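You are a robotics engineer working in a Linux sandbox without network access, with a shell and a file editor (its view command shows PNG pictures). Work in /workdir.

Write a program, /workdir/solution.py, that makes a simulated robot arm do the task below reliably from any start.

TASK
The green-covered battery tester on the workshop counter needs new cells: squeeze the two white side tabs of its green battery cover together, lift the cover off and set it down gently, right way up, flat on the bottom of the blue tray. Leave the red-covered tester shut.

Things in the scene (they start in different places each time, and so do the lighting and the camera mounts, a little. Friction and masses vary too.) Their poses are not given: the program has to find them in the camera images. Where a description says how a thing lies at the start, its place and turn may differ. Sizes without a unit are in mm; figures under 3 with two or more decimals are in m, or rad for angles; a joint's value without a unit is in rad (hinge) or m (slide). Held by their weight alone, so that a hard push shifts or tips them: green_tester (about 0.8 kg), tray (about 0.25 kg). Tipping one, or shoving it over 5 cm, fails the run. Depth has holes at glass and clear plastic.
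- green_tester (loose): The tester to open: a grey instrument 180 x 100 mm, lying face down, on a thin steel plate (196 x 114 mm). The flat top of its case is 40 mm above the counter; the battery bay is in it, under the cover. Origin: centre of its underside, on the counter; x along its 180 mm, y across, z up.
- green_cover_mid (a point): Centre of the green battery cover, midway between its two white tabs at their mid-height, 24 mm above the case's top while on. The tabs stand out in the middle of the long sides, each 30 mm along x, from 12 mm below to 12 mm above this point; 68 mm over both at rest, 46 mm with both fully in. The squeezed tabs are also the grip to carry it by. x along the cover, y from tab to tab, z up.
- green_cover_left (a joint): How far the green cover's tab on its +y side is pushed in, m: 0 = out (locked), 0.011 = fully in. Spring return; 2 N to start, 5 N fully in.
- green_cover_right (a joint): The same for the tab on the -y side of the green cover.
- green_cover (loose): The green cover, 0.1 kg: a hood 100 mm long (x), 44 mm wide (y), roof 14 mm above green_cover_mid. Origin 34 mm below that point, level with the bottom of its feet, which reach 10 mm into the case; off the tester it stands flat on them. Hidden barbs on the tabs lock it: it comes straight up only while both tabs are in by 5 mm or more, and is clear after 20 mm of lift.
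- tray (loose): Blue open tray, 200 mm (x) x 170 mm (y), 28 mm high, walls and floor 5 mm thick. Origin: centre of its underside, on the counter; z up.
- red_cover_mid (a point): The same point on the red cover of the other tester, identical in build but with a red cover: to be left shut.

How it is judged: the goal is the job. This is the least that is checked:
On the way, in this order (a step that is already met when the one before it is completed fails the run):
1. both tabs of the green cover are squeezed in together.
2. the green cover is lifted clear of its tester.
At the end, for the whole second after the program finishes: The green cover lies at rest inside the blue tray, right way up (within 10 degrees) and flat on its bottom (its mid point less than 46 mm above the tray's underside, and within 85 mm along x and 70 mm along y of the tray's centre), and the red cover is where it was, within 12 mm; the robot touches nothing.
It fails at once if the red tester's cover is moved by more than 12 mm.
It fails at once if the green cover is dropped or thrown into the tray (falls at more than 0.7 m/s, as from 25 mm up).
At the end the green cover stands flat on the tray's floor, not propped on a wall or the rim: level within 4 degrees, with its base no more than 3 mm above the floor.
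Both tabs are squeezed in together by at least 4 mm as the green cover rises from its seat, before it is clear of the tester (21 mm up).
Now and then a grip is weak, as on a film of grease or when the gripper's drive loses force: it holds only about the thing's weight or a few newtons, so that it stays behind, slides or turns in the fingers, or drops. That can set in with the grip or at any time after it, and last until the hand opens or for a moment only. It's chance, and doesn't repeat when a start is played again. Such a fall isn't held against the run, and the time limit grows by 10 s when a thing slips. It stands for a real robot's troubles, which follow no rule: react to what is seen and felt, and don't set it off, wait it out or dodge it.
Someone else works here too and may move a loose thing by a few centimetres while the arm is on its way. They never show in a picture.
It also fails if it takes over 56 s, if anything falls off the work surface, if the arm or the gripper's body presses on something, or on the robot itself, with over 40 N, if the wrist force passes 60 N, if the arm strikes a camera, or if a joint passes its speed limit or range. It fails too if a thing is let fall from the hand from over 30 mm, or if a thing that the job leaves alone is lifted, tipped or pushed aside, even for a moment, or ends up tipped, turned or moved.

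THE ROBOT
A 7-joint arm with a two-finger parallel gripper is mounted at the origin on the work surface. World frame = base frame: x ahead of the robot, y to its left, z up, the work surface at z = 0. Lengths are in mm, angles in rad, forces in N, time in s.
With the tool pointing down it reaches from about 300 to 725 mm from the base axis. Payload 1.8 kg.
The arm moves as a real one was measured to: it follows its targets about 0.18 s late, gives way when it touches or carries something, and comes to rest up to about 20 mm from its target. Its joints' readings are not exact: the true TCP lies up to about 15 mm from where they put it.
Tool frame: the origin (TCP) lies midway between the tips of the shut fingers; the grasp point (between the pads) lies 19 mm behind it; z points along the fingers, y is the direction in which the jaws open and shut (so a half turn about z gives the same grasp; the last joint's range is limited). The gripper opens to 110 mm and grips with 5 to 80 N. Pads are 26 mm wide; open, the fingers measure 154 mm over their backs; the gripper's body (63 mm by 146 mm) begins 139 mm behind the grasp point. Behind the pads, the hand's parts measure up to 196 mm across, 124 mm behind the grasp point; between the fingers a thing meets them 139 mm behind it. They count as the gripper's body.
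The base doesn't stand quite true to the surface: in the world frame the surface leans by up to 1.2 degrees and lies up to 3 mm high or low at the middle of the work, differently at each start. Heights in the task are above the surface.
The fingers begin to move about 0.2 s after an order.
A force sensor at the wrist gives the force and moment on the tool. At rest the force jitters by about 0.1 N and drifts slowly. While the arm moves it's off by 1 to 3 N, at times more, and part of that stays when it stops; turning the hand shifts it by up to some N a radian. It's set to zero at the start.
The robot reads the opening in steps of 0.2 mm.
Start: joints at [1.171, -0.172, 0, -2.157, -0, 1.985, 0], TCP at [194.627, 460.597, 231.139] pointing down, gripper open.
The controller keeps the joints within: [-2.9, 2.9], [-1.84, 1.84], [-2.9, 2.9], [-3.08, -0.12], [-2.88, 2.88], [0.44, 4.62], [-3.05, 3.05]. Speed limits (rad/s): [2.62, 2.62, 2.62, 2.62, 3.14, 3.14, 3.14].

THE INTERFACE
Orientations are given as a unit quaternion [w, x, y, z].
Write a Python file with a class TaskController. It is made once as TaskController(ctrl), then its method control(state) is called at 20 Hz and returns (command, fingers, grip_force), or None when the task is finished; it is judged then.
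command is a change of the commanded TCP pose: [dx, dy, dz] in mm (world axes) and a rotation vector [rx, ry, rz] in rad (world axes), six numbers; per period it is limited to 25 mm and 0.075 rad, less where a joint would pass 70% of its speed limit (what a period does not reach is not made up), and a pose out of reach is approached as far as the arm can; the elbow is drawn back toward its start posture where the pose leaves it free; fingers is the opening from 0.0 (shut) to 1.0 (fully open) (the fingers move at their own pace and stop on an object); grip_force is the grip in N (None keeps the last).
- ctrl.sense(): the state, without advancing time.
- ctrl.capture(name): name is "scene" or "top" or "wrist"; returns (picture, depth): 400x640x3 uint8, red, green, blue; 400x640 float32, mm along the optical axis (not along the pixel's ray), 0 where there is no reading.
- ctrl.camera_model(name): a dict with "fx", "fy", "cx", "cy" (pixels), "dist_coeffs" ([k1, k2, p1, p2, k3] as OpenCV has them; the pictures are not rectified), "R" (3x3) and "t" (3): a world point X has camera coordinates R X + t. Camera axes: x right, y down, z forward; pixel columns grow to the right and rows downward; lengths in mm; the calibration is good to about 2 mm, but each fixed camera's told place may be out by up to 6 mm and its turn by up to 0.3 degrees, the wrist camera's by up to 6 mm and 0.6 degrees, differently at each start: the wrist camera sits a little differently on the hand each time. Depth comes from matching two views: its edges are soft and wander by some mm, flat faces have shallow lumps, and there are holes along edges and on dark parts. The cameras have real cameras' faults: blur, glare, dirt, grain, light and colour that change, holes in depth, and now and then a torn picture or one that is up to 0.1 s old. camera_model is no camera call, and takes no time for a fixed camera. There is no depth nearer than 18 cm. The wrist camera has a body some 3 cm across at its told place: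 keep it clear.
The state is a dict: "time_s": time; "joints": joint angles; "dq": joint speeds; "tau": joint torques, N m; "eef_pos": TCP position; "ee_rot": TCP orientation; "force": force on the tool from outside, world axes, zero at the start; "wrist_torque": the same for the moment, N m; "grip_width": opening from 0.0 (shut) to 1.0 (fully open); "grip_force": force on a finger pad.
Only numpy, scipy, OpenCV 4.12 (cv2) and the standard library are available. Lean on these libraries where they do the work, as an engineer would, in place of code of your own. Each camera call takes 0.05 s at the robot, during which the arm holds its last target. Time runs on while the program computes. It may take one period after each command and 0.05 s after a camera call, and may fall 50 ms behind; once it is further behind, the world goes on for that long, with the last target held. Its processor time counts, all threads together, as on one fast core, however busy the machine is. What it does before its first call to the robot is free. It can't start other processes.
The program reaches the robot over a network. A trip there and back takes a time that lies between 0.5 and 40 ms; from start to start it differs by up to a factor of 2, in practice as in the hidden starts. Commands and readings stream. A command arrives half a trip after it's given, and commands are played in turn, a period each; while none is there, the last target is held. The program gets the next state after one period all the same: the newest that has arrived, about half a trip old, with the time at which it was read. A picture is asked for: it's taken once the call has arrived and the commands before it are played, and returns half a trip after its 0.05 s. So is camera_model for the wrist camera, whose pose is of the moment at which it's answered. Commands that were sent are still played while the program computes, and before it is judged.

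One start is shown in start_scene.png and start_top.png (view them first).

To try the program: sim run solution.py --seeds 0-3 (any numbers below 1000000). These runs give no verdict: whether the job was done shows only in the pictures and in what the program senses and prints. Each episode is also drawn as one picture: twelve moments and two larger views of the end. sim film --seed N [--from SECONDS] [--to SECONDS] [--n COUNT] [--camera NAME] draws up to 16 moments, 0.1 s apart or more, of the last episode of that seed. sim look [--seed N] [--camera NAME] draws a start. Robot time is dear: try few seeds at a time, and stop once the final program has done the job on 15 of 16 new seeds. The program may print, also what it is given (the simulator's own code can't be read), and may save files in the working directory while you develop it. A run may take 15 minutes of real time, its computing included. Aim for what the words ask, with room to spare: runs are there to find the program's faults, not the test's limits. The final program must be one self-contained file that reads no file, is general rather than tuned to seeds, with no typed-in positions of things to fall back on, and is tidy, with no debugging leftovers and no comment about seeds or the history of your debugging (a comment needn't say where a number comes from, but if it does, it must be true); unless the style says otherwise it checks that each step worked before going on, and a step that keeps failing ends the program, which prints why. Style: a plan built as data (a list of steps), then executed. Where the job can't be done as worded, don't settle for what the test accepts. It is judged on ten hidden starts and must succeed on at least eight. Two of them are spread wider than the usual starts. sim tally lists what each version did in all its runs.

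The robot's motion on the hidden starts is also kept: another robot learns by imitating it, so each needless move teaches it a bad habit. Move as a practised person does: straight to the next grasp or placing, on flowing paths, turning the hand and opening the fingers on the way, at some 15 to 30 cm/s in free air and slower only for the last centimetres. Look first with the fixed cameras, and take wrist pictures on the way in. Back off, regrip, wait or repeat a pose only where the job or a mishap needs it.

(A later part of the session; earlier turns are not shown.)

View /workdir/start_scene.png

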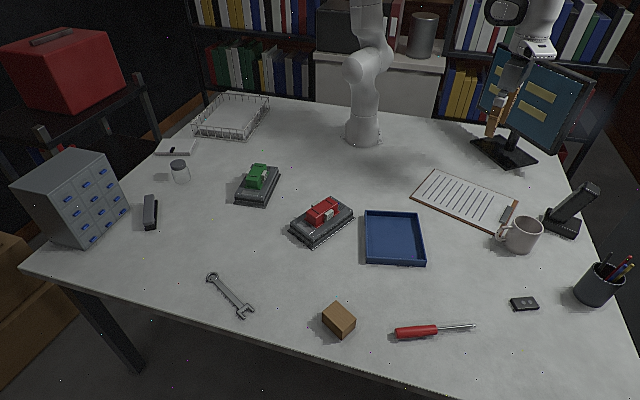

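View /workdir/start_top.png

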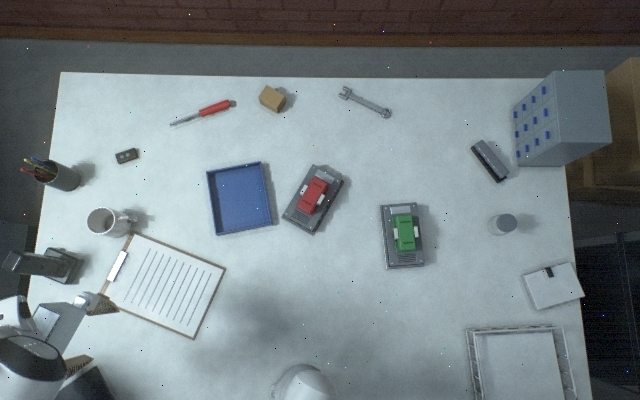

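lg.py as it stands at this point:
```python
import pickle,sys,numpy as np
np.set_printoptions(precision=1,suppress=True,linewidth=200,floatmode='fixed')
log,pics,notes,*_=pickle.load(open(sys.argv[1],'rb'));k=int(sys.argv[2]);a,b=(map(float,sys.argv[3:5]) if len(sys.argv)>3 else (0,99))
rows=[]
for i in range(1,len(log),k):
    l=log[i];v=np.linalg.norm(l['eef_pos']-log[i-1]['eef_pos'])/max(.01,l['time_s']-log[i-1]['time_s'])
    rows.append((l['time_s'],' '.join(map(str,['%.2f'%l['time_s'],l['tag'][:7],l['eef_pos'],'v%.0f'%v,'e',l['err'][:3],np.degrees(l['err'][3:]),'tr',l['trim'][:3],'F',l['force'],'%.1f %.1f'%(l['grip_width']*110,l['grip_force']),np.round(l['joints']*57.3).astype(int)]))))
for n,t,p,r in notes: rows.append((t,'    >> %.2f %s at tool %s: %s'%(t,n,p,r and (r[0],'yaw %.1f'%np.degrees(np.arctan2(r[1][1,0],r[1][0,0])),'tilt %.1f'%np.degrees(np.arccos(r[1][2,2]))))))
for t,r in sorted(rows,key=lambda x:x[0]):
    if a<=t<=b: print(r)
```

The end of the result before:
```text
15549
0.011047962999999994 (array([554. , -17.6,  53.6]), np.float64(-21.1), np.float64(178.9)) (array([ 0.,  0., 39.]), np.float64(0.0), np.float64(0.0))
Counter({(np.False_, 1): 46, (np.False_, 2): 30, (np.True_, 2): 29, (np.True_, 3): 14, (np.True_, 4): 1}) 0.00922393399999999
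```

```bash
cd /workdir; rm data/r_*; cat solution.py tail.py f_drop.py > dev_drop.py; sim run dev_drop.py --seeds 19,21,23,24 | grep -v drawn
```

```text
seed 19: ran (40.28 s, 0.16 s of it while the program computed)
  peaks (forces smoothed over 0.04 s; joint_speed as a share of its limit): {'wrist_N': 3.45, 'joint_speed': 0.62}
  printed:
    data/r_68378.pkl
    FAULT drop at 7.0833 0.6852358832198935 [555.70371957  10.9159824  129.73055799]
    7.7 s, carry: the cover has slipped out of the fingers.
    19.7 s, confirm: the cover does not stand flat in the tray.
    28.3 s, reach: the arm does not get to the cover.
    38.9 s: the cover stands in the tray.
seed 21: ran (45.82 s, 0.17 s of it while the program computed)
  peaks (forces smoothed over 0.04 s; joint_speed as a share of its limit): {'wrist_N': 3.7, 'joint_speed': 0.62}
  printed:
    data/r_82157.pkl
    FAULT drop at 5.5167 0.6300256102326988 [ 536.62323337 -162.87870006  121.35458287]
    6.2 s, carry: the cover has slipped out of the fingers.
    18.6 s, confirm: the cover does not stand flat in the tray.
    24.8 s, confirm: the cover does not stand flat in the tray.
    33.1 s, reach: the arm does not get to the cover.
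    44.4 s: the cover stands in the tray.
seed 23: ran (13.92 s, 0.17 s of it while the program computed)
  peaks (forces smoothed over 0.04 s; joint_speed as a share of its limit): {'wrist_N': 4.01, 'joint_speed': 0.27}; upsets: ['tray was moved 27 mm at 5.1 s']
  printed:
    data/r_127419.pkl
    FAULT drop at 4.4917 0.23402077179010172 [569.56597641 372.17679786 103.04064678]
    5.1 s, carry: the cover has slipped out of the fingers.
    12.6 s: the cover stands in the tray.
seed 24: ran (13.3 s, 0.18 s of it while the program computed)
  peaks (forces smoothed over 0.04 s; joint_speed as a share of its limit): {'wrist_N': 3.61, 'joint_speed': 0.24}; upsets: ['tray was moved 35 mm at 2.7 s']
  printed:
    data/r_9990.pkl
    FAULT drop at 4.3917 0.2560209780615452 [561.20365738 213.88006764 102.91848388]
    5.0 s, carry: the cover has slipped out of the fingers.
    11.9 s: the cover stands in the tray.
4 run
```

```bash
cd /workdir; python3 lg.py data/r_68378.pkl 7 8 39;python3 lg.py data/r_82157.pkl 14 6 34; cp $(ls -t pics/film_*_19.png | head -1) a.png
```

View /workdir/a.png

```text
8.28 let_go [522.7 204.0 106.1] v23 e [-5.1 -0.5 -3.1] [0.6 0.3 0.8] tr [ 5.4 -1.5  1.4] F [-0.2 -0.3  0.0] 62.7 0.0 [  11    7   10 -123    0  131   23]
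    >> 8.39 cover at tool [523.4 203.2 106.4]: (array([552.3, 239.6,  26.5]), 'yaw 161.7', 'tilt 177.7')
    >> 8.39 tray at tool [523.4 203.2 106.4]: (array([534.0, 196.8,   6.9]), 'yaw 177.5', 'tilt 2.3')
    >> 8.45 cover at tool [524.1 202.9 106.7]: (array([552.1, 239.5,  26.5]), 'yaw 161.7', 'tilt 177.7')
8.75 reach [540.7 201.3 104.6] v77 e [-12.2 -40.9  75.9] [-22.4  36.8 -64.8] tr [ 5.9 -1.6  1.9] F [ 0.2 -0.3  0.4] 104.5 0.0 [  12    6    8 -126    0  137   16]
9.10 reach [540.5 190.8  96.5] v19 e [-12.4 -51.4  67.9] [-17.7  29.9 -51.8] tr [ 5.5 -1.8  2.0] F [-0.3 -0.7 -0.4] 110.0 0.0 [  11    2    6 -136   11  150   -9]
9.45 reach [538.4 187.5  90.8] v22 e [-14.4 -54.6  62.2] [-13.1  22.9 -39.2] tr [ 5.2 -1.9  2.1] F [0.6 0.4 0.2] 110.0 0.0 [  12    0    5 -142   33  158  -42]
9.80 reach [538.4 185.7  87.8] v11 e [-14.5 -56.5  59.1] [ -9.1  14.9 -27.2] tr [ 4.8 -1.8  2.2] F [-0.3 -0.8  0.7] 110.0 0.0 [  13    0    2 -144   58  158  -80]
    >> 10.17 cover at tool [531.2 189.8  84.0]: (array([544.9, 241.4,  24.3]), 'yaw 162.5', 'tilt 178.7')
10.22 reach [528.5 190.7  81.6] v39 e [-17.2 -53.4  54.0] [ -5.3   6.0 -13.1] tr [ 4.9 -1.7  2.2] F [-1.2 -0.2  0.3] 110.0 0.0 [  11    1   -1 -144   74  150 -113]
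10.57 reach [525.5 199.2  73.0] v57 e [-20.1 -44.9  45.4] [-1.3  0.8 -2.0] tr [ 5.3 -1.4  2.1] F [-0.4 -0.6  0.6] 110.0 0.0 [   8    6   -3 -141   77  140 -131]
10.92 reach [530.9 213.4  53.7] v47 e [-12.1 -27.7  26.6] [-0.6  0.0  0.1] tr [7.6 1.1 2.1] F [-0.2 -0.0 -0.5] 110.0 0.0 [   8   10   -2 -138   79  139 -135]
    >> 10.98 cover at tool [531.0 213.9  53.5]: (array([542.8, 240.7,  22.7]), 'yaw 162.4', 'tilt 179.1')
11.33 reach [534.5 221.0  53.3] v30 e [ -9.1 -22.4  26.8] [-0.1 -0.2  0.1] tr [9.4 1.8 1.9] F [-0.1 -0.1  0.3] 110.0 0.0 [   8   11   -1 -138   80  139 -135]
11.68 reach [537.8 237.3  38.8] v62 e [-5.9 -6.1 12.3] [0.6 0.1 0.4] tr [10.9  1.5 -0.7] F [-0.1  0.5 -0.4] 110.0 0.0 [   8   14    1 -136   83  140 -137]
    >> 11.79 cover at tool [538.2 238.4  36.2]: (array([541.7, 241.3,  23.0]), 'yaw 162.4', 'tilt 179.1')
12.09 reach [541.4 238.9  32.2] v11 e [-1.2 -5.1  7.0] [0.3 0.1 0.2] tr [11.8 -0.4 -0.2] F [-0.4  0.0  0.3] 110.0 0.0 [   7   16    1 -135   84  141 -137]
12.44 squeeze [542.2 244.6  26.0] v23 e [-0.4  0.6  0.8] [0.1 0.0 0.1] tr [11.5 -0.4 -1.0] F [ 0.1  0.4 -0.0] 110.0 0.0 [   7   17    2 -134   85  142 -138]
12.79 lift [542.6 244.7  24.5] v1 e [  9.9  46.3 -17.8] [ 89.3 -14.6  -9.4] tr [11.5 -0.4 -1.0] F [-0.3 -0.0 -0.5] 100.3 30.0 [   7   17    3 -134   85  142 -138]
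13.14 lift [547.1 244.7  30.5] v58 e [ 14.5  46.3 -11.8] [ 89.3 -15.0  -8.8] tr [11.5 -0.4 -1.0] F [ 0.1  0.7 -2.8] 100.3 30.0 [   7   16    3 -134   85  142 -138]
    >> 13.51 tray at tool [553.2 239.0  59.3]: (array([519.6, 207.7,   4.9]), 'yaw 178.0', 'tilt 1.1')
    >> 13.62 tray at tool [554.4 242.1  68.2]: (array([523.0, 209.3,   5.0]), 'yaw 179.4', 'tilt 1.1')
13.68 carry [553.2 245.5  71.7] v55 e [34.3 36.2 31.3] [ 81.0 -13.3  -9.4] tr [10.7 -0.3 -0.7] F [ 0.1 -0.2  0.0] 100.3 30.0 [  10   10    4 -134   67  148 -118]
14.03 carry [535.7 248.6  68.7] v62 e [16.9 39.3 28.4] [70.3 -9.4 -8.2] tr [10.2 -0.2 -0.2] F [-0.5 -0.1 -1.4] 100.3 30.0 [  14    8    4 -134   44  150  -97]
14.38 carry [533.9 250.5  76.5] v22 e [15.0 41.2 36.1] [60.2 -9.0 -6.4] tr [ 9.8 -0.3  0.4] F [-0.3 -0.3 -1.5] 100.3 30.0 [  19    7    3 -132   21  150  -76]
14.72 carry [528.1 247.1  86.8] v33 e [ 9.2 37.9 46.4] [50.8 -7.5 -5.3] tr [ 9.5 -0.3  0.9] F [-0.6  0.4 -1.1] 100.3 30.0 [  23    8    1 -128    4  142  -60]
15.07 carry [525.1 244.6  90.2] v10 e [ 6.2 35.3 49.8] [41.1 -5.8 -4.3] tr [ 9.5 -0.2  1.2] F [ 0.2  0.2 -0.5] 100.3 30.0 [  27   11    0 -121   -8  132  -50]
15.43 carry [524.0 240.9  91.3] v13 e [ 5.1 31.7 50.9] [31.3 -4.1 -3.2] tr [ 9.6 -0.3  1.6] F [-0.1  0.3 -1.2] 100.3 30.0 [  32   16    0 -112  -16  122  -44]
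15.78 carry [523.2 235.9  92.2] v17 e [ 4.3 26.7 51.8] [21.4 -2.5 -2.1] tr [ 9.6 -0.3  2.0] F [ 0.4 -0.1 -1.4] 100.3 30.0 [  36   22   -1 -104  -21  111  -41]
16.12 carry [522.8 229.5  91.6] v22 e [ 3.9 20.2 51.2] [11.5 -0.9 -1.0] tr [ 9.7 -0.3  2.6] F [ 0.0  0.3 -1.0] 100.3 30.0 [ 41  30  -3 -95 -25 101 -39]
16.48 carry [523.0 221.1  85.9] v54 e [ 4.1 11.9 45.5] [2.8 0.2 0.0] tr [ 9.5 -0.3  3.4] F [ 0.0  0.5 -0.9] 100.3 30.0 [ 45  37  -5 -88 -28  94 -39]
16.82 carry [522.3 207.4  64.4] v64 e [-11.2   1.5  15.6] [-0.2  2.0  1.5] tr [ 7.7 -0.5  4.4] F [-0.7 -0.3 -1.5] 100.3 30.0 [ 46  39  -7 -88 -28  95 -38]
    >> 16.88 tray at tool [522.4 207.3  63.9]: (array([535.5, 204.1,  10.0]), 'yaw 177.3', 'tilt 2.6')
17.23 set_dow [528.6 204.3  48.3] v52 e [-5.4 -1.1  2.9] [-0.5  0.7  1.0] tr [ 7.7 -0.5  4.4] F [-0.3  0.2 -1.6] 100.3 30.0 [ 47  41  -8 -88 -28  96 -37]
17.58 let_go [537.8 199.0  46.5] v7 e [ 3.8 -6.4  2.1] [-0.7 -0.2  0.5] tr [ 7.7 -0.5  4.4] F [-0.3 -0.0 -0.5] 100.3 30.0 [ 47  42  -9 -87 -28  97 -37]
17.93 rise [539.0 199.0  47.8] v9 e [  7.8  -6.5 -61.0] [-45.7   0.5   0.6] tr [ 7.7 -0.5  4.4] F [-0.3  0.1 -0.2] 109.8 0.0 [ 47  42 -10 -87 -28  97 -37]
18.28 rise [544.2 203.4  57.2] v71 e [ 13.1  -2.1 -51.6] [-44.6  -0.3  -0.2] tr [ 7.7 -0.5  4.4] F [-0.9  0.5 -1.4] 110.0 0.1 [ 48  41 -11 -87 -28  97 -37]
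18.63 rise [553.0 208.4  78.0] v51 e [ 21.8   2.9 -30.8] [-34.7  -1.2  -1.5] tr [ 7.7 -0.5  4.4] F [ 0.2 -0.6 -0.2] 110.0 0.0 [ 45  33 -11 -94 -24 105 -39]
18.98 rise [552.6 203.3  84.9] v14 e [ 21.4  -2.2 -23.9] [-24.6  -1.1  -1.6] tr [ 7.7 -0.5  4.4] F [0.5 0.2 0.2] 110.0 0.0 [  41   24  -11 -103  -19  114  -44]
19.33 rise [550.3 202.8  90.8] v22 e [ 19.2  -2.7 -18.0] [-14.4  -1.0  -1.5] tr [ 7.7 -0.5  4.4] F [-0.4  0.5 -0.7] 110.0 0.0 [  36   18  -10 -111  -13  122  -50]
19.68 halt [547.6 202.1  99.7] v35 e [15.9 -4.4 -6.7] [-3.3 -0.7 -1.5] tr [ 7.7 -0.5  4.4] F [ 0.1  0.5 -0.7] 110.0 0.0 [  31   12   -9 -117   -4  129  -60]
    >> 19.74 cover at tool [547.5 202.0 100.1]: (array([536.9, 199.5,  46.4]), 'yaw 167.8', 'tilt 90.6')
    >> 19.74 tray at tool [547.5 202.0 100.1]: (array([532.8, 199.2,   7.1]), 'yaw 177.1', 'tilt 2.0')
    >> 20.06 cover at tool [543.9 198.8 109.3]: (array([536.3, 199.5,  46.0]), 'yaw 167.5', 'tilt 91.0')
    >> 20.06 tray at tool [543.9 198.8 109.3]: (array([532.2, 199.2,   6.8]), 'yaw 177.1', 'tilt 1.9')
    >> 20.11 cover at tool [543.3 200.0 109.2]: (array([536.5, 198.9,  46.1]), 'yaw 167.9', 'tilt 90.7')
    >> 20.22 cover at tool [542.1 202.0 108.5]: (array([536.7, 199.2,  46.2]), 'yaw 168.0', 'tilt 90.9')
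20.27 reach [541.7 204.4 107.4] v26 e [ 3.3 -2.4 63.9] [-45.6   7.1   4.8] tr [ 5.6 -0.2  4.4] F [ 0.2  2.2 -0.2] 110.0 0.0 [  29    9   -8 -120    0  130  -63]
20.62 reach [540.7 180.3 104.3] v84 e [  2.3 -26.5  60.8] [-37.8   6.3   4.4] tr [ 3.3 -0.8  5.1] F [-0.4 -0.9 -0.5] 110.0 0.0 [  23    6   -8 -126   10  135  -75]
20.97 reach [534.2 186.8 107.6] v31 e [ -4.2 -20.1  64.1] [-37.1   6.0   4.9] tr [-0.1  2.0  5.8] F [ 0.0 -0.1 -0.2] 110.0 0.0 [  23    5   -7 -127   10  136  -75]
21.32 reach [531.0 189.4 107.1] v7 e [ -7.3 -17.5  63.6] [-36.8   6.0   5.3] tr [-2.3  2.0  6.7] F [ 0.1 -0.2 -0.1] 110.0 0.0 [  23    5   -6 -127   11  136  -76]
21.67 reach [529.6 188.8 108.4] v5 e [ -8.8 -18.1  64.9] [-36.7   5.9   5.4] tr [-3.0  2.1  7.2] F [ 0.1  0.0 -0.2] 110.0 0.0 [  22    4   -5 -128   11  136  -76]
22.02 reach [528.9 189.3 108.6] v2 e [ -9.5 -17.6  65.1] [-36.7   5.9   5.5] tr [-3.1  2.1  7.1] F [ 0.2 -0.1 -0.1] 110.0 0.0 [  21    4   -5 -128   11  136  -76]
22.37 reach [528.8 189.4 108.6] v0 e [ -9.6 -17.5  65.1] [-36.6   5.9   5.5] tr [-2.9  1.8  7.0] F [ 0.2 -0.3 -0.2] 110.0 0.0 [  21    4   -4 -128   11  136  -76]
22.72 reach [528.8 189.5 108.6] v0 e [ -9.6 -17.3  65.1] [-36.6   5.9   5.5] tr [-2.7  1.5  6.9] F [ 0.1 -0.2 -0.4] 110.0 0.0 [  20    4   -4 -128   11  136  -76]
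23.07 reach [528.7 189.7 108.6] v0 e [ -9.7 -17.2  65.1] [-36.6   5.9   5.5] tr [-2.5  1.2  6.9] F [ 0.1 -0.1 -0.3] 110.0 0.0 [  20    4   -3 -128   11  136  -76]
23.42 reach [528.7 189.8 108.6] v0 e [ -9.7 -17.1  65.1] [-36.5   5.9   5.5] tr [-2.3  0.7  6.8] F [ 0.1 -0.2 -0.3] 110.0 0.0 [  20    4   -3 -128   11  136  -76]
23.77 reach [528.7 189.9 108.6] v1 e [ -9.7 -17.0  65.1] [-36.5   5.9   5.5] tr [-2.0  0.2  6.7] F [ 0.2 -0.0 -0.1] 110.0 0.0 [  19    4   -3 -128   11  136  -76]
24.12 reach [528.6 189.9 108.6] v0 e [ -9.7 -17.0  65.1] [-36.5   5.9   5.5] tr [-1.7 -0.4  6.7] F [ 0.0 -0.0 -0.1] 110.0 0.0 [  19    4   -3 -128   11  136  -76]
24.47 reach [528.6 190.0 108.6] v0 e [ -9.8 -16.9  65.1] [-36.5   5.9   5.5] tr [-1.4 -1.0  6.6] F [ 0.1  0.0 -0.2] 110.0 0.0 [  19    4   -2 -128   11  136  -76]
24.82 reach [528.6 190.0 108.6] v0 e [ -9.8 -16.8  65.1] [-36.5   5.9   5.5] tr [-1.1 -1.6  6.5] F [ 0.1 -0.0 -0.2] 110.0 0.0 [  19    4   -2 -128   11  136  -76]
25.17 reach [528.6 190.1 108.6] v0 e [ -9.8 -16.8  65.1] [-36.5   5.9   5.5] tr [-0.7 -2.3  6.4] F [ 0.1 -0.0 -0.2] 110.0 0.0 [  18    4   -2 -128   11  136  -76]
25.52 reach [528.6 190.1 108.6] v0 e [ -9.8 -16.7  65.1] [-36.5   5.9   5.5] tr [-0.4 -3.1  6.4] F [ 0.1 -0.0 -0.1] 110.0 0.0 [  18    4   -2 -128   11  136  -76]
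25.87 reach [528.8 189.6 108.6] v2 e [ -9.6 -17.3  65.1] [-36.6   5.9   5.6] tr [-0.1 -3.7  6.3] F [ 0.1 -0.2 -0.1] 110.0 0.0 [  18    4   -2 -128   11  136  -76]
26.22 reach [528.9 189.1 108.5] v1 e [ -9.5 -17.8  65.0] [-36.7   5.8   5.7] tr [ 0.0 -3.8  6.3] F [ 0.1  0.1 -0.2] 110.0 0.0 [  18    4   -2 -128   10  136  -76]
26.57 reach [528.9 189.0 108.5] v0 e [ -9.5 -17.9  65.0] [-36.7   5.8   5.7] tr [ 0.2 -3.8  6.3] F [0.0 0.1 0.0] 110.0 0.0 [  18    4   -1 -128   10  136  -76]
26.92 reach [528.9 188.9 108.5] v0 e [ -9.5 -17.9  65.0] [-36.7   5.8   5.7] tr [ 0.3 -3.7  6.3] F [ 0.2 -0.1 -0.3] 110.0 0.0 [  18    4   -1 -128   10  136  -76]
27.27 reach [528.9 188.9 108.5] v0 e [ -9.5 -17.9  65.0] [-36.7   5.8   5.7] tr [ 0.4 -3.6  6.3] F [ 0.1  0.1 -0.0] 110.0 0.0 [  18    4   -1 -128   10  136  -76]
27.62 reach [528.9 188.9 108.5] v0 e [ -9.5 -17.9  65.0] [-36.7   5.8   5.7] tr [ 0.5 -3.5  6.3] F [ 0.0 -0.0  0.0] 110.0 0.0 [  18    4   -1 -128   10  136  -76]
27.97 reach [528.9 188.9 108.5] v0 e [ -9.5 -17.9  65.0] [-36.7   5.8   5.7] tr [ 0.6 -3.4  6.3] F [ 0.2 -0.1 -0.1] 110.0 0.0 [  18    4   -1 -128   10  136  -76]
    >> 28.32 cover at tool [528.9 188.9 108.5]: (array([535.8, 197.8,  45.5]), 'yaw 166.8', 'tilt 90.8')
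    >> 28.32 tray at tool [528.9 188.9 108.5]: (array([530.7, 198.7,   6.3]), 'yaw 177.3', 'tilt 1.7')
    >> 28.38 cover at tool [528.9 188.9 108.5]: (array([535.4, 198.1,  45.5]), 'yaw 167.6', 'tilt 91.1')
28.43 reach [528.9 188.9 108.5] v0 e [ -8.2 -17.2  65.7] [-37.1   5.8   6.2] tr [ 0.7 -3.6  6.2] F [ 0.1  0.1 -0.0] 110.0 0.0 [  18    4   -1 -128   10  136  -76]
    >> 28.49 cover at tool [528.9 188.9 108.5]: (array([535.5, 198.1,  45.5]), 'yaw 167.4', 'tilt 91.2')
28.84 reach [530.8 168.2 104.9] v116 e [ -6.5 -37.6  62.1] [-30.2   5.2   4.2] tr [-0.6 -4.8  6.4] F [-0.1 -2.0  0.1] 110.0 0.0 [  14    3   -2 -132   21  139  -87]
29.19 reach [526.8 169.2 106.1] v18 e [-10.4 -36.6  63.3] [-22.8   3.9   3.5] tr [-1.0 -4.3  6.6] F [-0.9  0.8  0.5] 110.0 0.0 [  12    1   -3 -134   34  139  -99]
29.54 reach [526.4 154.1 101.3] v28 e [-10.9 -51.8  58.5] [-13.4   1.4   1.2] tr [-1.3 -4.1  6.5] F [-0.3 -0.5 -0.1] 110.0 0.0 [   9    1   -6 -138   50  138 -116]
29.89 reach [523.2 157.8  94.1] v45 e [-14.0 -48.0  51.3] [-3.9 -0.1 -0.2] tr [-1.2 -3.5  6.1] F [ 0.6 -0.8 -0.5] 110.0 0.0 [   5    4   -7 -139   64  133 -130]
30.24 reach [518.7 173.7  69.7] v88 e [-18.5 -32.1  26.9] [-0.3  0.3 -0.3] tr [ 0.3 -1.9  5.6] F [-0.2  0.4 -1.3] 110.0 0.0 [   4    8   -5 -138   71  132 -136]
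    >> 30.35 cover at tool [518.3 176.8  68.1]: (array([527.8, 195.3,  41.4]), 'yaw 168.2', 'tilt 90.7')
30.65 reach [522.8 179.2  70.0] v17 e [ -6.6 -23.8  27.3] [ 0.2 -1.0 -0.6] tr [ 5.5 -1.0  4.8] F [-0.0 -0.2  0.0] 110.0 0.0 [   3    9   -4 -138   71  132 -136]
31.00 reach [521.4 188.5  62.0] v76 e [ -8.1 -14.4  19.3] [ 0.3 -0.3  0.2] tr [7.0 0.3 2.1] F [-0.3 -0.5  0.0] 110.0 0.1 [   3   11   -3 -137   71  132 -136]
    >> 31.27 cover at tool [522.9 195.8  52.0]: (array([526.7, 196.4,  41.4]), 'yaw 169.3', 'tilt 90.6')
31.42 reach [524.4 196.4  49.2] v10 e [-3.8 -7.7 10.6] [ 0.2  0.5 -0.5] tr [10.1  0.0  1.4] F [-0.1  0.0 -0.3] 110.0 0.0 [   2   13   -1 -135   71  133 -136]
31.77 reach [527.4 200.8  43.9] v46 e [-0.8 -3.3  5.3] [ 0.1  0.4 -0.4] tr [10.8  0.4  0.4] F [-0.1 -0.1  0.2] 110.0 0.0 [   2   14    0 -135   72  134 -137]
32.12 squeeze [527.9 205.2  36.8] v6 e [-0.4  1.1 -1.8] [-0.0  0.4 -0.0] tr [10.8  0.5  0.2] F [ 0.9  0.5 -0.7] 103.3 1.5 [   1   15    2 -134   72  134 -137]
32.47 lift [529.2 204.4  37.3] v9 e [-0.3 10.4  0.4] [89.8 -9.7 -4.6] tr [10.8  0.5  0.2] F [-0.4 -0.4 -0.7] 97.8 30.0 [   0   15    2 -134   72  134 -137]
32.82 lift [535.6 201.7  53.3] v72 e [ 6.0  7.6 16.5] [88.1 -9.8 -3.4] tr [10.8  0.5  0.2] F [-1.1 -0.9 -1.7] 97.8 30.0 [   0   13    3 -134   69  135 -134]
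    >> 33.18 tray at tool [539.3 204.5  69.6]: (array([524.9, 199.8,   3.9]), 'yaw 175.5', 'tilt 1.2')
    >> 33.29 tray at tool [538.9 208.6  72.1]: (array([525.3, 201.0,   4.3]), 'yaw 175.5', 'tilt 1.2')
33.34 carry [538.0 209.4  72.2] v14 e [14.0 14.0 37.3] [74.0 -9.8 -1.2] tr [10.3  0.3  0.4] F [ 0.0 -0.6 -1.8] 97.8 30.0 [   6    8    5 -134   48  144 -110]
33.69 carry [528.9 204.0  68.3] v46 e [ 5.0  8.7 33.3] [62.7 -8.4 -2.4] tr [9.9 0.4 1.0] F [-0.1 -0.9 -1.1] 97.8 30.0 [  11    7    5 -134   28  147  -88]
34.04 carry [526.3 207.4  75.6] v35 e [ 2.4 12.1 40.6] [52.8 -8.4 -1.8] tr [9.5 0.3 1.6] F [-0.0 -0.0 -1.4] 97.8 30.0 [  15    6    4 -131    9  144  -69]
34.39 carry [522.2 205.7  83.2] v10 e [-1.8 10.4 48.2] [43.2 -6.8 -1.5] tr [9.4 0.1 1.9] F [-0.1 -0.3 -0.9] 97.8 30.0 [  20    8    3 -126   -5  136  -55]
34.74 carry [521.0 206.0  83.6] v3 e [-3.0 10.7 48.7] [33.3 -4.9 -1.2] tr [9.4 0.0 2.1] F [-0.3  0.2 -1.4] 97.8 30.0 [  25   13    3 -118  -15  126  -46]
35.09 carry [520.8 205.0  85.5] v5 e [-3.1  9.7 50.6] [23.3 -3.1 -0.8] tr [ 9.6 -0.0  2.5] F [-0.4 -0.3 -1.3] 97.8 30.0 [  30   19    1 -109  -21  115  -41]
35.44 carry [521.4 203.3  87.7] v7 e [-2.6  8.0 52.8] [13.3 -1.5 -0.4] tr [ 9.7 -0.1  3.0] F [-0.2 -0.0 -0.8] 97.8 30.0 [ 36  27   0 -99 -25 103 -38]
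35.79 carry [523.3 200.2  89.5] v16 e [-0.6  4.9 54.6] [3.4 0.1 0.1] tr [ 9.7 -0.0  3.7] F [ 0.0  0.6 -1.2] 97.8 30.0 [ 41  36  -3 -89 -28  93 -37]
36.14 carry [525.7 193.5  66.5] v79 e [ 1.8 -1.9 31.6] [ 0.3  0.5 -0.3] tr [ 8.8 -0.5  4.8] F [ 0.2 -0.2 -1.7] 97.8 30.0 [ 43  40  -5 -86 -29  92 -37]
    >> 36.36 tray at tool [526.4 190.8  55.5]: (array([535.2, 191.8,   9.2]), 'yaw 178.1', 'tilt 2.6')
36.56 set_dow [528.6 193.4  44.6] v52 e [-5.0  6.4  4.8] [-0.6  1.3 -2.4] tr [7.8 1.3 5.0] F [-0.9  0.3 -1.6] 97.8 30.0 [ 44  43  -6 -86 -29  94 -36]
36.91 let_go [538.6 191.7  42.3] v11 e [5.7 4.0 1.8] [-0.6 -0.1 -1.2] tr [7.8 1.3 5.0] F [-0.3 -0.3  0.6] 103.5 0.0 [ 45  43  -8 -86 -29  96 -36]
37.26 rise [541.3 190.4  41.2] v18 e [ 11.3   2.6 -66.2] [-45.6   0.5  -0.7] tr [7.8 1.3 5.0] F [-0.0 -0.2 -0.1] 110.0 0.0 [ 45  43  -9 -87 -29  97 -36]
37.61 rise [549.4 195.1  63.9] v77 e [ 19.4   7.3 -43.5] [-41.4  -1.2  -1.2] tr [7.8 1.3 5.0] F [ 0.2  0.8 -1.3] 110.0 0.1 [ 45  37  -9 -91 -28 100 -37]
37.96 rise [552.4 189.6  79.8] v28 e [ 22.4   1.8 -27.6] [-30.9  -1.3  -1.5] tr [7.8 1.3 5.0] F [-0.4 -0.4  0.3] 110.0 0.0 [  41   28   -9 -100  -24  110  -41]
38.31 rise [550.2 187.4  84.7] v17 e [ 20.2  -0.5 -22.7] [-20.9  -1.0  -1.5] tr [7.8 1.3 5.0] F [-0.4 -0.0 -0.4] 110.0 0.0 [  37   20   -9 -108  -18  118  -47]
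38.66 rise [548.0 186.6  92.0] v25 e [ 18.0  -1.2 -15.4] [-10.7  -0.7  -1.5] tr [7.8 1.3 5.0] F [-0.6  0.1 -0.5] 110.0 0.0 [  32   15   -9 -115  -10  126  -55]
    >> 38.92 cover at tool [546.2 186.0  98.3]: (array([542.8, 195.8,  46.8]), 'yaw 173.5', 'tilt 2.0')
    >> 38.92 tray at tool [546.2 186.0  98.3]: (array([532.8, 199.5,   7.4]), 'yaw 177.1', 'tilt 1.9')
    >> 6.14 cover at tool [ 609.8 -291.5  114.0]: None
    >> 6.14 tray at tool [ 609.8 -291.5  114.0]: (array([ 630.1, -334.1,   11.0]), 'yaw 8.9', 'tilt 2.6')
6.29 halt [ 625.3 -313.7  100.1] v125 e [-12.7  19.4  21.3] [ 1.1 -0.5 -1.3] tr [ 3.7  0.1 -1.0] F [-0.4 -0.8 -0.0] 1.0 0.0 [-17  31 -11 -88   5 119 -37]
6.99 rise [ 639.0 -324.4  102.2] v12 e [  3.0   2.1 -18.0] [ 0.0 -0.1  0.1] tr [ 1.4 -3.7  3.2] F [-0.1  0.1 -0.4] 84.9 0.0 [-19  34  -9 -83   4 117 -37]
    >> 7.25 cover at tool [ 637.8 -325.8  104.7]: (array([ 636.0, -363.6,   30.7]), 'yaw 30.0', 'tilt 177.5')
    >> 7.25 tray at tool [ 637.8 -325.8  104.7]: (array([ 626.0, -334.3,   10.5]), 'yaw 8.1', 'tilt 2.7')
    >> 7.30 cover at tool [ 638.0 -326.0  106.5]: (array([ 636.0, -364.1,   30.6]), 'yaw 30.2', 'tilt 177.3')
7.80 reach [ 641.5 -331.0  113.7] v37 e [ 4.0 35.4 80.9] [17.3 36.9 53.1] tr [-0.9 -3.7  5.2] F [-0.4 -0.3  0.2] 110.0 0.0 [-19  26  -8 -96   2 131 -26]
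8.50 reach [ 622.6 -323.6  101.3] v28 e [-14.8  42.8  68.5] [ 9.1 22.0 30.0] tr [-1.5 -3.2  5.2] F [-0.3 -0.9  0.5] 110.0 0.0 [  -8   16  -17 -122  -18  161   16]
9.20 reach [ 607.1 -319.0   89.3] v55 e [-33.0  35.1  54.8] [1.2 4.8 5.8] tr [-1.4 -2.9  4.8] F [0.9 0.8 0.6] 110.0 0.0 [  22   21  -49 -128  -62  171   89]
    >> 9.26 cover at tool [ 606.9 -319.0   88.9]: (array([ 637.0, -351.7,   27.6]), 'yaw 30.3', 'tilt 178.4')
9.96 reach [ 618.6 -328.6   65.8] v18 e [-19.9  25.4  34.6] [-0.0  1.3  0.8] tr [ 4.0 -2.3  2.3] F [ 0.3 -0.7 -0.4] 110.0 0.0 [  26   30  -52 -125  -66  173  107]
    >> 10.43 cover at tool [ 623.4 -328.1   61.7]: (array([ 636.4, -351.0,   26.9]), 'yaw 31.1', 'tilt 178.4')
10.72 reach [ 631.4 -345.6   42.6] v89 e [-6.5  7.7 12.8] [-0.1 -0.1 -0.7] tr [ 7.7 -3.6 -2.3] F [-0.3 -0.7  0.5] 110.0 0.0 [  22   36  -50 -120  -69  175  113]
    >> 10.83 cover at tool [ 632.6 -348.5   39.0]: (array([ 635.5, -350.7,   27.2]), 'yaw 30.8', 'tilt 178.4')
11.48 lift [ 640.5 -355.4   27.4] v8 e [ 14.2 -22.5 -16.2] [-92.1   7.0  54.1] tr [ 8.2 -3.3 -2.5] F [-0.8 -0.2  0.5] 100.3 30.0 [  19   40  -48 -117  -70  177  114]
    >> 12.10 tray at tool [ 654.4 -356.1   60.6]: (array([ 628.0, -331.9,    9.0]), 'yaw 8.0', 'tilt 1.7')
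    >> 12.21 tray at tool [ 654.3 -359.5   67.1]: (array([ 627.7, -331.3,    9.2]), 'yaw 8.6', 'tilt 1.8')
12.36 carry [ 651.5 -361.2   71.0] v37 e [ 23.0 -29.9  28.7] [-83.0   4.1  46.3] tr [ 7.4 -2.9 -2.2] F [-0.0 -0.3 -0.7] 100.3 30.0 [  -1   27  -27 -117  -45  168   88]
13.06 carry [ 643.4 -354.6   80.0] v30 e [ 14.9 -23.3  37.6] [-61.1   2.6  34.8] tr [ 6.9 -2.4 -1.3] F [ 0.3 -0.6 -1.2] 100.3 30.0 [ -24   24   -4 -110   -7  153   61]
13.76 carry [ 637.6 -352.1   90.3] v4 e [  9.0 -20.8  47.9] [-41.8   2.0  23.3] tr [ 7.1 -1.8 -0.5] F [-0.0 -0.6 -1.4] 100.3 30.0 [-36  28   4 -99  12 136  56]
14.46 carry [ 637.1 -350.5   95.3] v8 e [  8.5 -19.2  52.9] [-23.0   0.0  13.3] tr [ 7.4 -1.3  0.6] F [ 0.6 -0.3 -1.1] 100.3 30.0 [-45  35   7 -88  26 122  56]
15.16 carry [ 635.0 -344.0   99.3] v19 e [  6.5 -12.7  57.0] [-4.4 -1.3  1.9] tr [ 7.4 -0.8  1.9] F [-0.7 -0.2 -0.9] 100.3 30.0 [-54  41  11 -82  37 112  61]
    >> 15.72 tray at tool [ 631.3 -331.9   63.6]: (array([ 618.6, -329.9,    1.8]), 'yaw 8.3', 'tilt 2.8')
15.92 set_dow [ 630.3 -330.7   49.5] v45 e [10.7 -1.9  7.3] [ 0.5 -0.7  0.3] tr [5.5 1.9 3.2] F [ 0.0  0.2 -1.3] 100.3 30.0 [-55  46  13 -83  38 114  61]
16.62 let_go [ 625.3 -328.5   35.9] v13 e [5.8 0.3 0.0] [ 0.7 -0.2 -0.8] tr [5.5 1.9 3.2] F [-0.2 -0.1 -0.2] 105.3 0.0 [-56  46  14 -85  38 117  61]
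17.32 rise [ 631.0 -331.8   66.9] v93 e [ 11.1  -2.8 -46.1] [ 32.5 -25.1   0.1] tr [5.5 1.9 3.2] F [-0.3 -1.1 -0.8] 110.0 0.0 [-55  42  15 -85  33 117  65]
18.02 rise [ 630.9 -324.1   86.4] v22 e [ 11.1   5.0 -26.6] [ 16.5 -11.6   0.8] tr [5.5 1.9 3.2] F [ 0.8 -0.4  0.2] 110.0 0.0 [-42  35   9 -86  16 120  83]
    >> 18.57 cover at tool [ 629.9 -322.6   99.0]: (array([ 629.1, -335.6,   48.1]), 'yaw 146.3', 'tilt 93.3')
    >> 18.57 tray at tool [ 629.9 -322.6   99.0]: (array([ 622.2, -334.1,    9.2]), 'yaw 7.7', 'tilt 2.5')
18.77 halt [ 632.3 -319.7  110.3] v29 e [12.5  9.4 -2.8] [ 2.4 -1.3  1.2] tr [5.5 1.9 3.2] F [0.6 0.3 0.4] 110.0 0.0 [-29  33   2 -83   0 115  98]
    >> 18.94 cover at tool [ 631.5 -322.0  111.1]: (array([ 629.4, -335.7,   48.6]), 'yaw 146.4', 'tilt 93.0')
    >> 18.94 tray at tool [ 631.5 -322.0  111.1]: (array([ 622.7, -334.4,    9.6]), 'yaw 8.0', 'tilt 2.5')
    >> 18.99 cover at tool [ 630.7 -323.4  111.1]: (array([ 629.6, -335.8,   48.6]), 'yaw 146.0', 'tilt 92.9')
    >> 19.11 cover at tool [ 629.4 -325.6  111.0]: (array([ 629.7, -336.0,   48.5]), 'yaw 146.5', 'tilt 93.0')
    >> 19.52 cover at tool [ 625.5 -330.9   85.5]: (array([ 630.3, -334.8,   48.8]), 'yaw 146.0', 'tilt 92.7')
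19.72 reach [ 626.9 -331.9   76.5] v17 e [-0.5  7.2 31.4] [0.7 0.8 0.4] tr [-0.8 -2.5  2.1] F [ 0.1 -0.0  0.5] 110.0 0.0 [-27  36   1 -83  -3 118  98]
20.42 reach [ 623.5 -337.1   56.7] v47 e [-3.7  0.0  9.5] [-0.2  0.2  0.2] tr [-3.7 -1.6  2.4] F [-0.3 -0.2 -0.3] 110.0 0.0 [-27  36   0 -86  -3 122  98]
    >> 20.48 cover at tool [ 623.5 -337.1   56.4]: (array([ 629.7, -332.9,   48.7]), 'yaw 146.0', 'tilt 92.6')
21.18 squeeze [ 624.2 -337.4   45.1] v11 e [-2.6 -0.2  0.2] [-0.3  0.2  0.3] tr [-0.7 -2.0  0.9] F [ 0.0 -0.5 -0.1] 110.0 0.0 [-27  37   0 -86  -3 123  98]
21.88 lift [ 629.8 -339.3   60.9] v106 e [ 5.4  0.4 16.4] [ -1.6  -2.3 -41.0] tr [-0.7 -2.0  0.9] F [ 0.6  0.8 -1.5] 98.8 34.5 [-27  36   0 -86  -3 122  98]
    >> 22.14 tray at tool [ 631.8 -337.8   81.7]: (array([ 624.2, -333.6,    9.8]), 'yaw 8.1', 'tilt 2.5')
    >> 22.26 tray at tool [ 632.0 -336.9   86.5]: (array([ 623.8, -333.3,   10.0]), 'yaw 8.6', 'tilt 2.5')
22.76 carry [ 629.9 -340.4   95.0] v34 e [ 4.0 -1.6 50.1] [-0.8 -1.2 -2.8] tr [-1.1 -1.8  1.4] F [-0.3 -0.6 -0.3] 98.8 34.4 [-30  34   4 -85  -5 119  60]
    >> 23.17 tray at tool [ 625.0 -337.8   66.5]: (array([ 624.8, -332.6,    9.6]), 'yaw 8.0', 'tilt 2.7')
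23.52 set_dow [ 626.0 -337.9   47.3] v29 e [0.2 0.8 3.7] [ 0.3 -0.1  0.0] tr [-1.0 -1.9  0.9] F [ 0.0 -0.4 -0.8] 98.8 34.5 [-30  37   3 -86  -5 123  58]
24.22 rise [ 625.4 -340.7   43.5] v5 e [ -2.3  -2.3 -71.4] [-0.7  0.1  0.1] tr [-1.0 -1.9  0.9] F [-0.3 -0.4  0.1] 110.0 0.0 [-29  37   2 -86  -5 124  58]
    >> 24.83 cover at tool [ 629.6 -345.2   99.8]: (array([ 625.9, -332.4,   49.3]), 'yaw 4.9', 'tilt 92.5')
    >> 24.83 tray at tool [ 629.6 -345.2   99.8]: (array([ 624.3, -333.2,   10.4]), 'yaw 7.8', 'tilt 2.6')
    >> 24.88 cover at tool [ 629.6 -345.2  105.4]: (array([ 626.1, -332.6,   48.5]), 'yaw 4.6', 'tilt 92.8')
    >> 24.88 tray at tool [ 629.6 -345.2  105.4]: (array([ 624.2, -333.3,    9.6]), 'yaw 8.0', 'tilt 2.6')
    >> 24.94 cover at tool [ 629.6 -345.2  109.8]: (array([ 625.6, -332.9,   48.4]), 'yaw 5.2', 'tilt 92.7')
    >> 25.05 cover at tool [ 629.8 -345.1  113.1]: (array([ 625.5, -333.2,   48.5]), 'yaw 4.8', 'tilt 93.1')
25.15 reach [ 630.5 -340.2  111.6] v68 e [ 4.4  0.8 65.6] [42.6  4.8  2.7] tr [-2.0  1.5  1.3] F [ 0.2 -1.0  0.5] 110.0 0.0 [-28  33   1 -84  -5 118  57]
25.85 reach [ 627.4 -322.3  110.9] v28 e [ 1.3 18.8 64.9] [36.2  4.8  2.4] tr [-6.1 -0.5  4.1] F [-0.6 -0.3 -0.1] 110.0 0.0 [-21  28  -2 -92 -10 124  64]
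26.55 reach [ 625.5 -323.1  112.8] v3 e [-0.6 18.0 66.8] [36.0  4.2  1.8] tr [-6.0  0.5  5.6] F [-0.1 -0.4  0.1] 110.0 0.0 [-21  27  -2 -93 -10 124  64]
27.25 reach [ 625.4 -323.5  113.1] v0 e [-0.7 17.5 67.2] [35.9  4.2  1.7] tr [-5.4  1.3  5.4] F [-0.1 -0.4  0.1] 110.0 0.0 [-21  27  -3 -93 -10 124  65]
27.95 reach [ 625.4 -323.7  113.2] v0 e [-0.8 17.3 67.2] [35.8  4.3  1.7] tr [-4.7  2.6  5.0] F [-0.2 -0.5 -0.2] 110.0 0.0 [-21  27  -3 -93 -10 124  65]
28.65 reach [ 625.4 -323.7  113.2] v1 e [-0.8 17.3 67.2] [35.8  4.3  1.7] tr [-3.9  4.0  4.5] F [-0.4 -0.4 -0.0] 110.0 0.0 [-21  27  -3 -93 -10 124  65]
29.35 reach [ 625.4 -323.4  113.2] v3 e [-0.7 17.6 67.2] [35.9  4.2  1.7] tr [-3.1  5.4  4.0] F [-0.3 -0.4  0.2] 110.0 0.0 [-21  27  -3 -93 -10 124  65]
30.05 reach [ 625.8 -322.5  113.0] v1 e [-0.4 18.6 67.0] [36.1  4.1  1.6] tr [-2.8  5.5  3.8] F [-0.2 -0.3 -0.1] 110.0 0.0 [-21  27  -3 -93 -10 124  65]
30.75 reach [ 625.7 -322.6  113.0] v1 e [-0.4 18.5 67.0] [36.1  4.1  1.6] tr [-2.5  5.3  3.7] F [-0.0 -0.4 -0.0] 110.0 0.0 [-21  27  -3 -93 -10 124  65]
31.45 reach [ 625.7 -322.6  113.0] v0 e [-0.4 18.5 67.0] [36.1  4.1  1.6] tr [-2.2  5.1  3.5] F [-0.2 -0.3 -0.1] 110.0 0.0 [-21  27  -3 -93 -10 124  65]
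32.15 reach [ 625.7 -322.5  113.0] v0 e [-0.4 18.5 67.0] [36.1  4.1  1.6] tr [-2.0  5.0  3.4] F [-0.3 -0.3  0.0] 110.0 0.0 [-21  27  -3 -93 -10 124  65]
32.85 reach [ 625.7 -322.5  113.0] v0 e [-0.4 18.5 67.0] [36.1  4.1  1.6] tr [-1.7  4.7  3.2] F [-0.1 -0.4  0.1] 110.0 0.0 [-21  27  -3 -93 -10 124  65]
    >> 33.16 cover at tool [ 625.7 -322.5  113.0]: (array([ 627.9, -330.8,   50.1]), 'yaw 4.8', 'tilt 92.7')
    >> 33.16 tray at tool [ 625.7 -322.5  113.0]: (array([ 625.9, -332.5,   11.3]), 'yaw 8.2', 'tilt 2.5')
    >> 33.22 cover at tool [ 625.7 -322.6  113.0]: (array([ 628.0, -330.8,   50.0]), 'yaw 5.3', 'tilt 92.6')
    >> 33.33 cover at tool [ 625.7 -322.5  113.0]: (array([ 628.4, -330.8,   50.1]), 'yaw 5.0', 'tilt 92.4')
33.73 reach [ 634.3 -293.2  106.4] v98 e [ 5.2 45.4 58.9] [28.9  3.9  2.1] tr [-3.3  5.9  3.7] F [ 0.8  1.0 -0.3] 110.0 0.0 [-14  25  -6 -99 -18 129  74]
```

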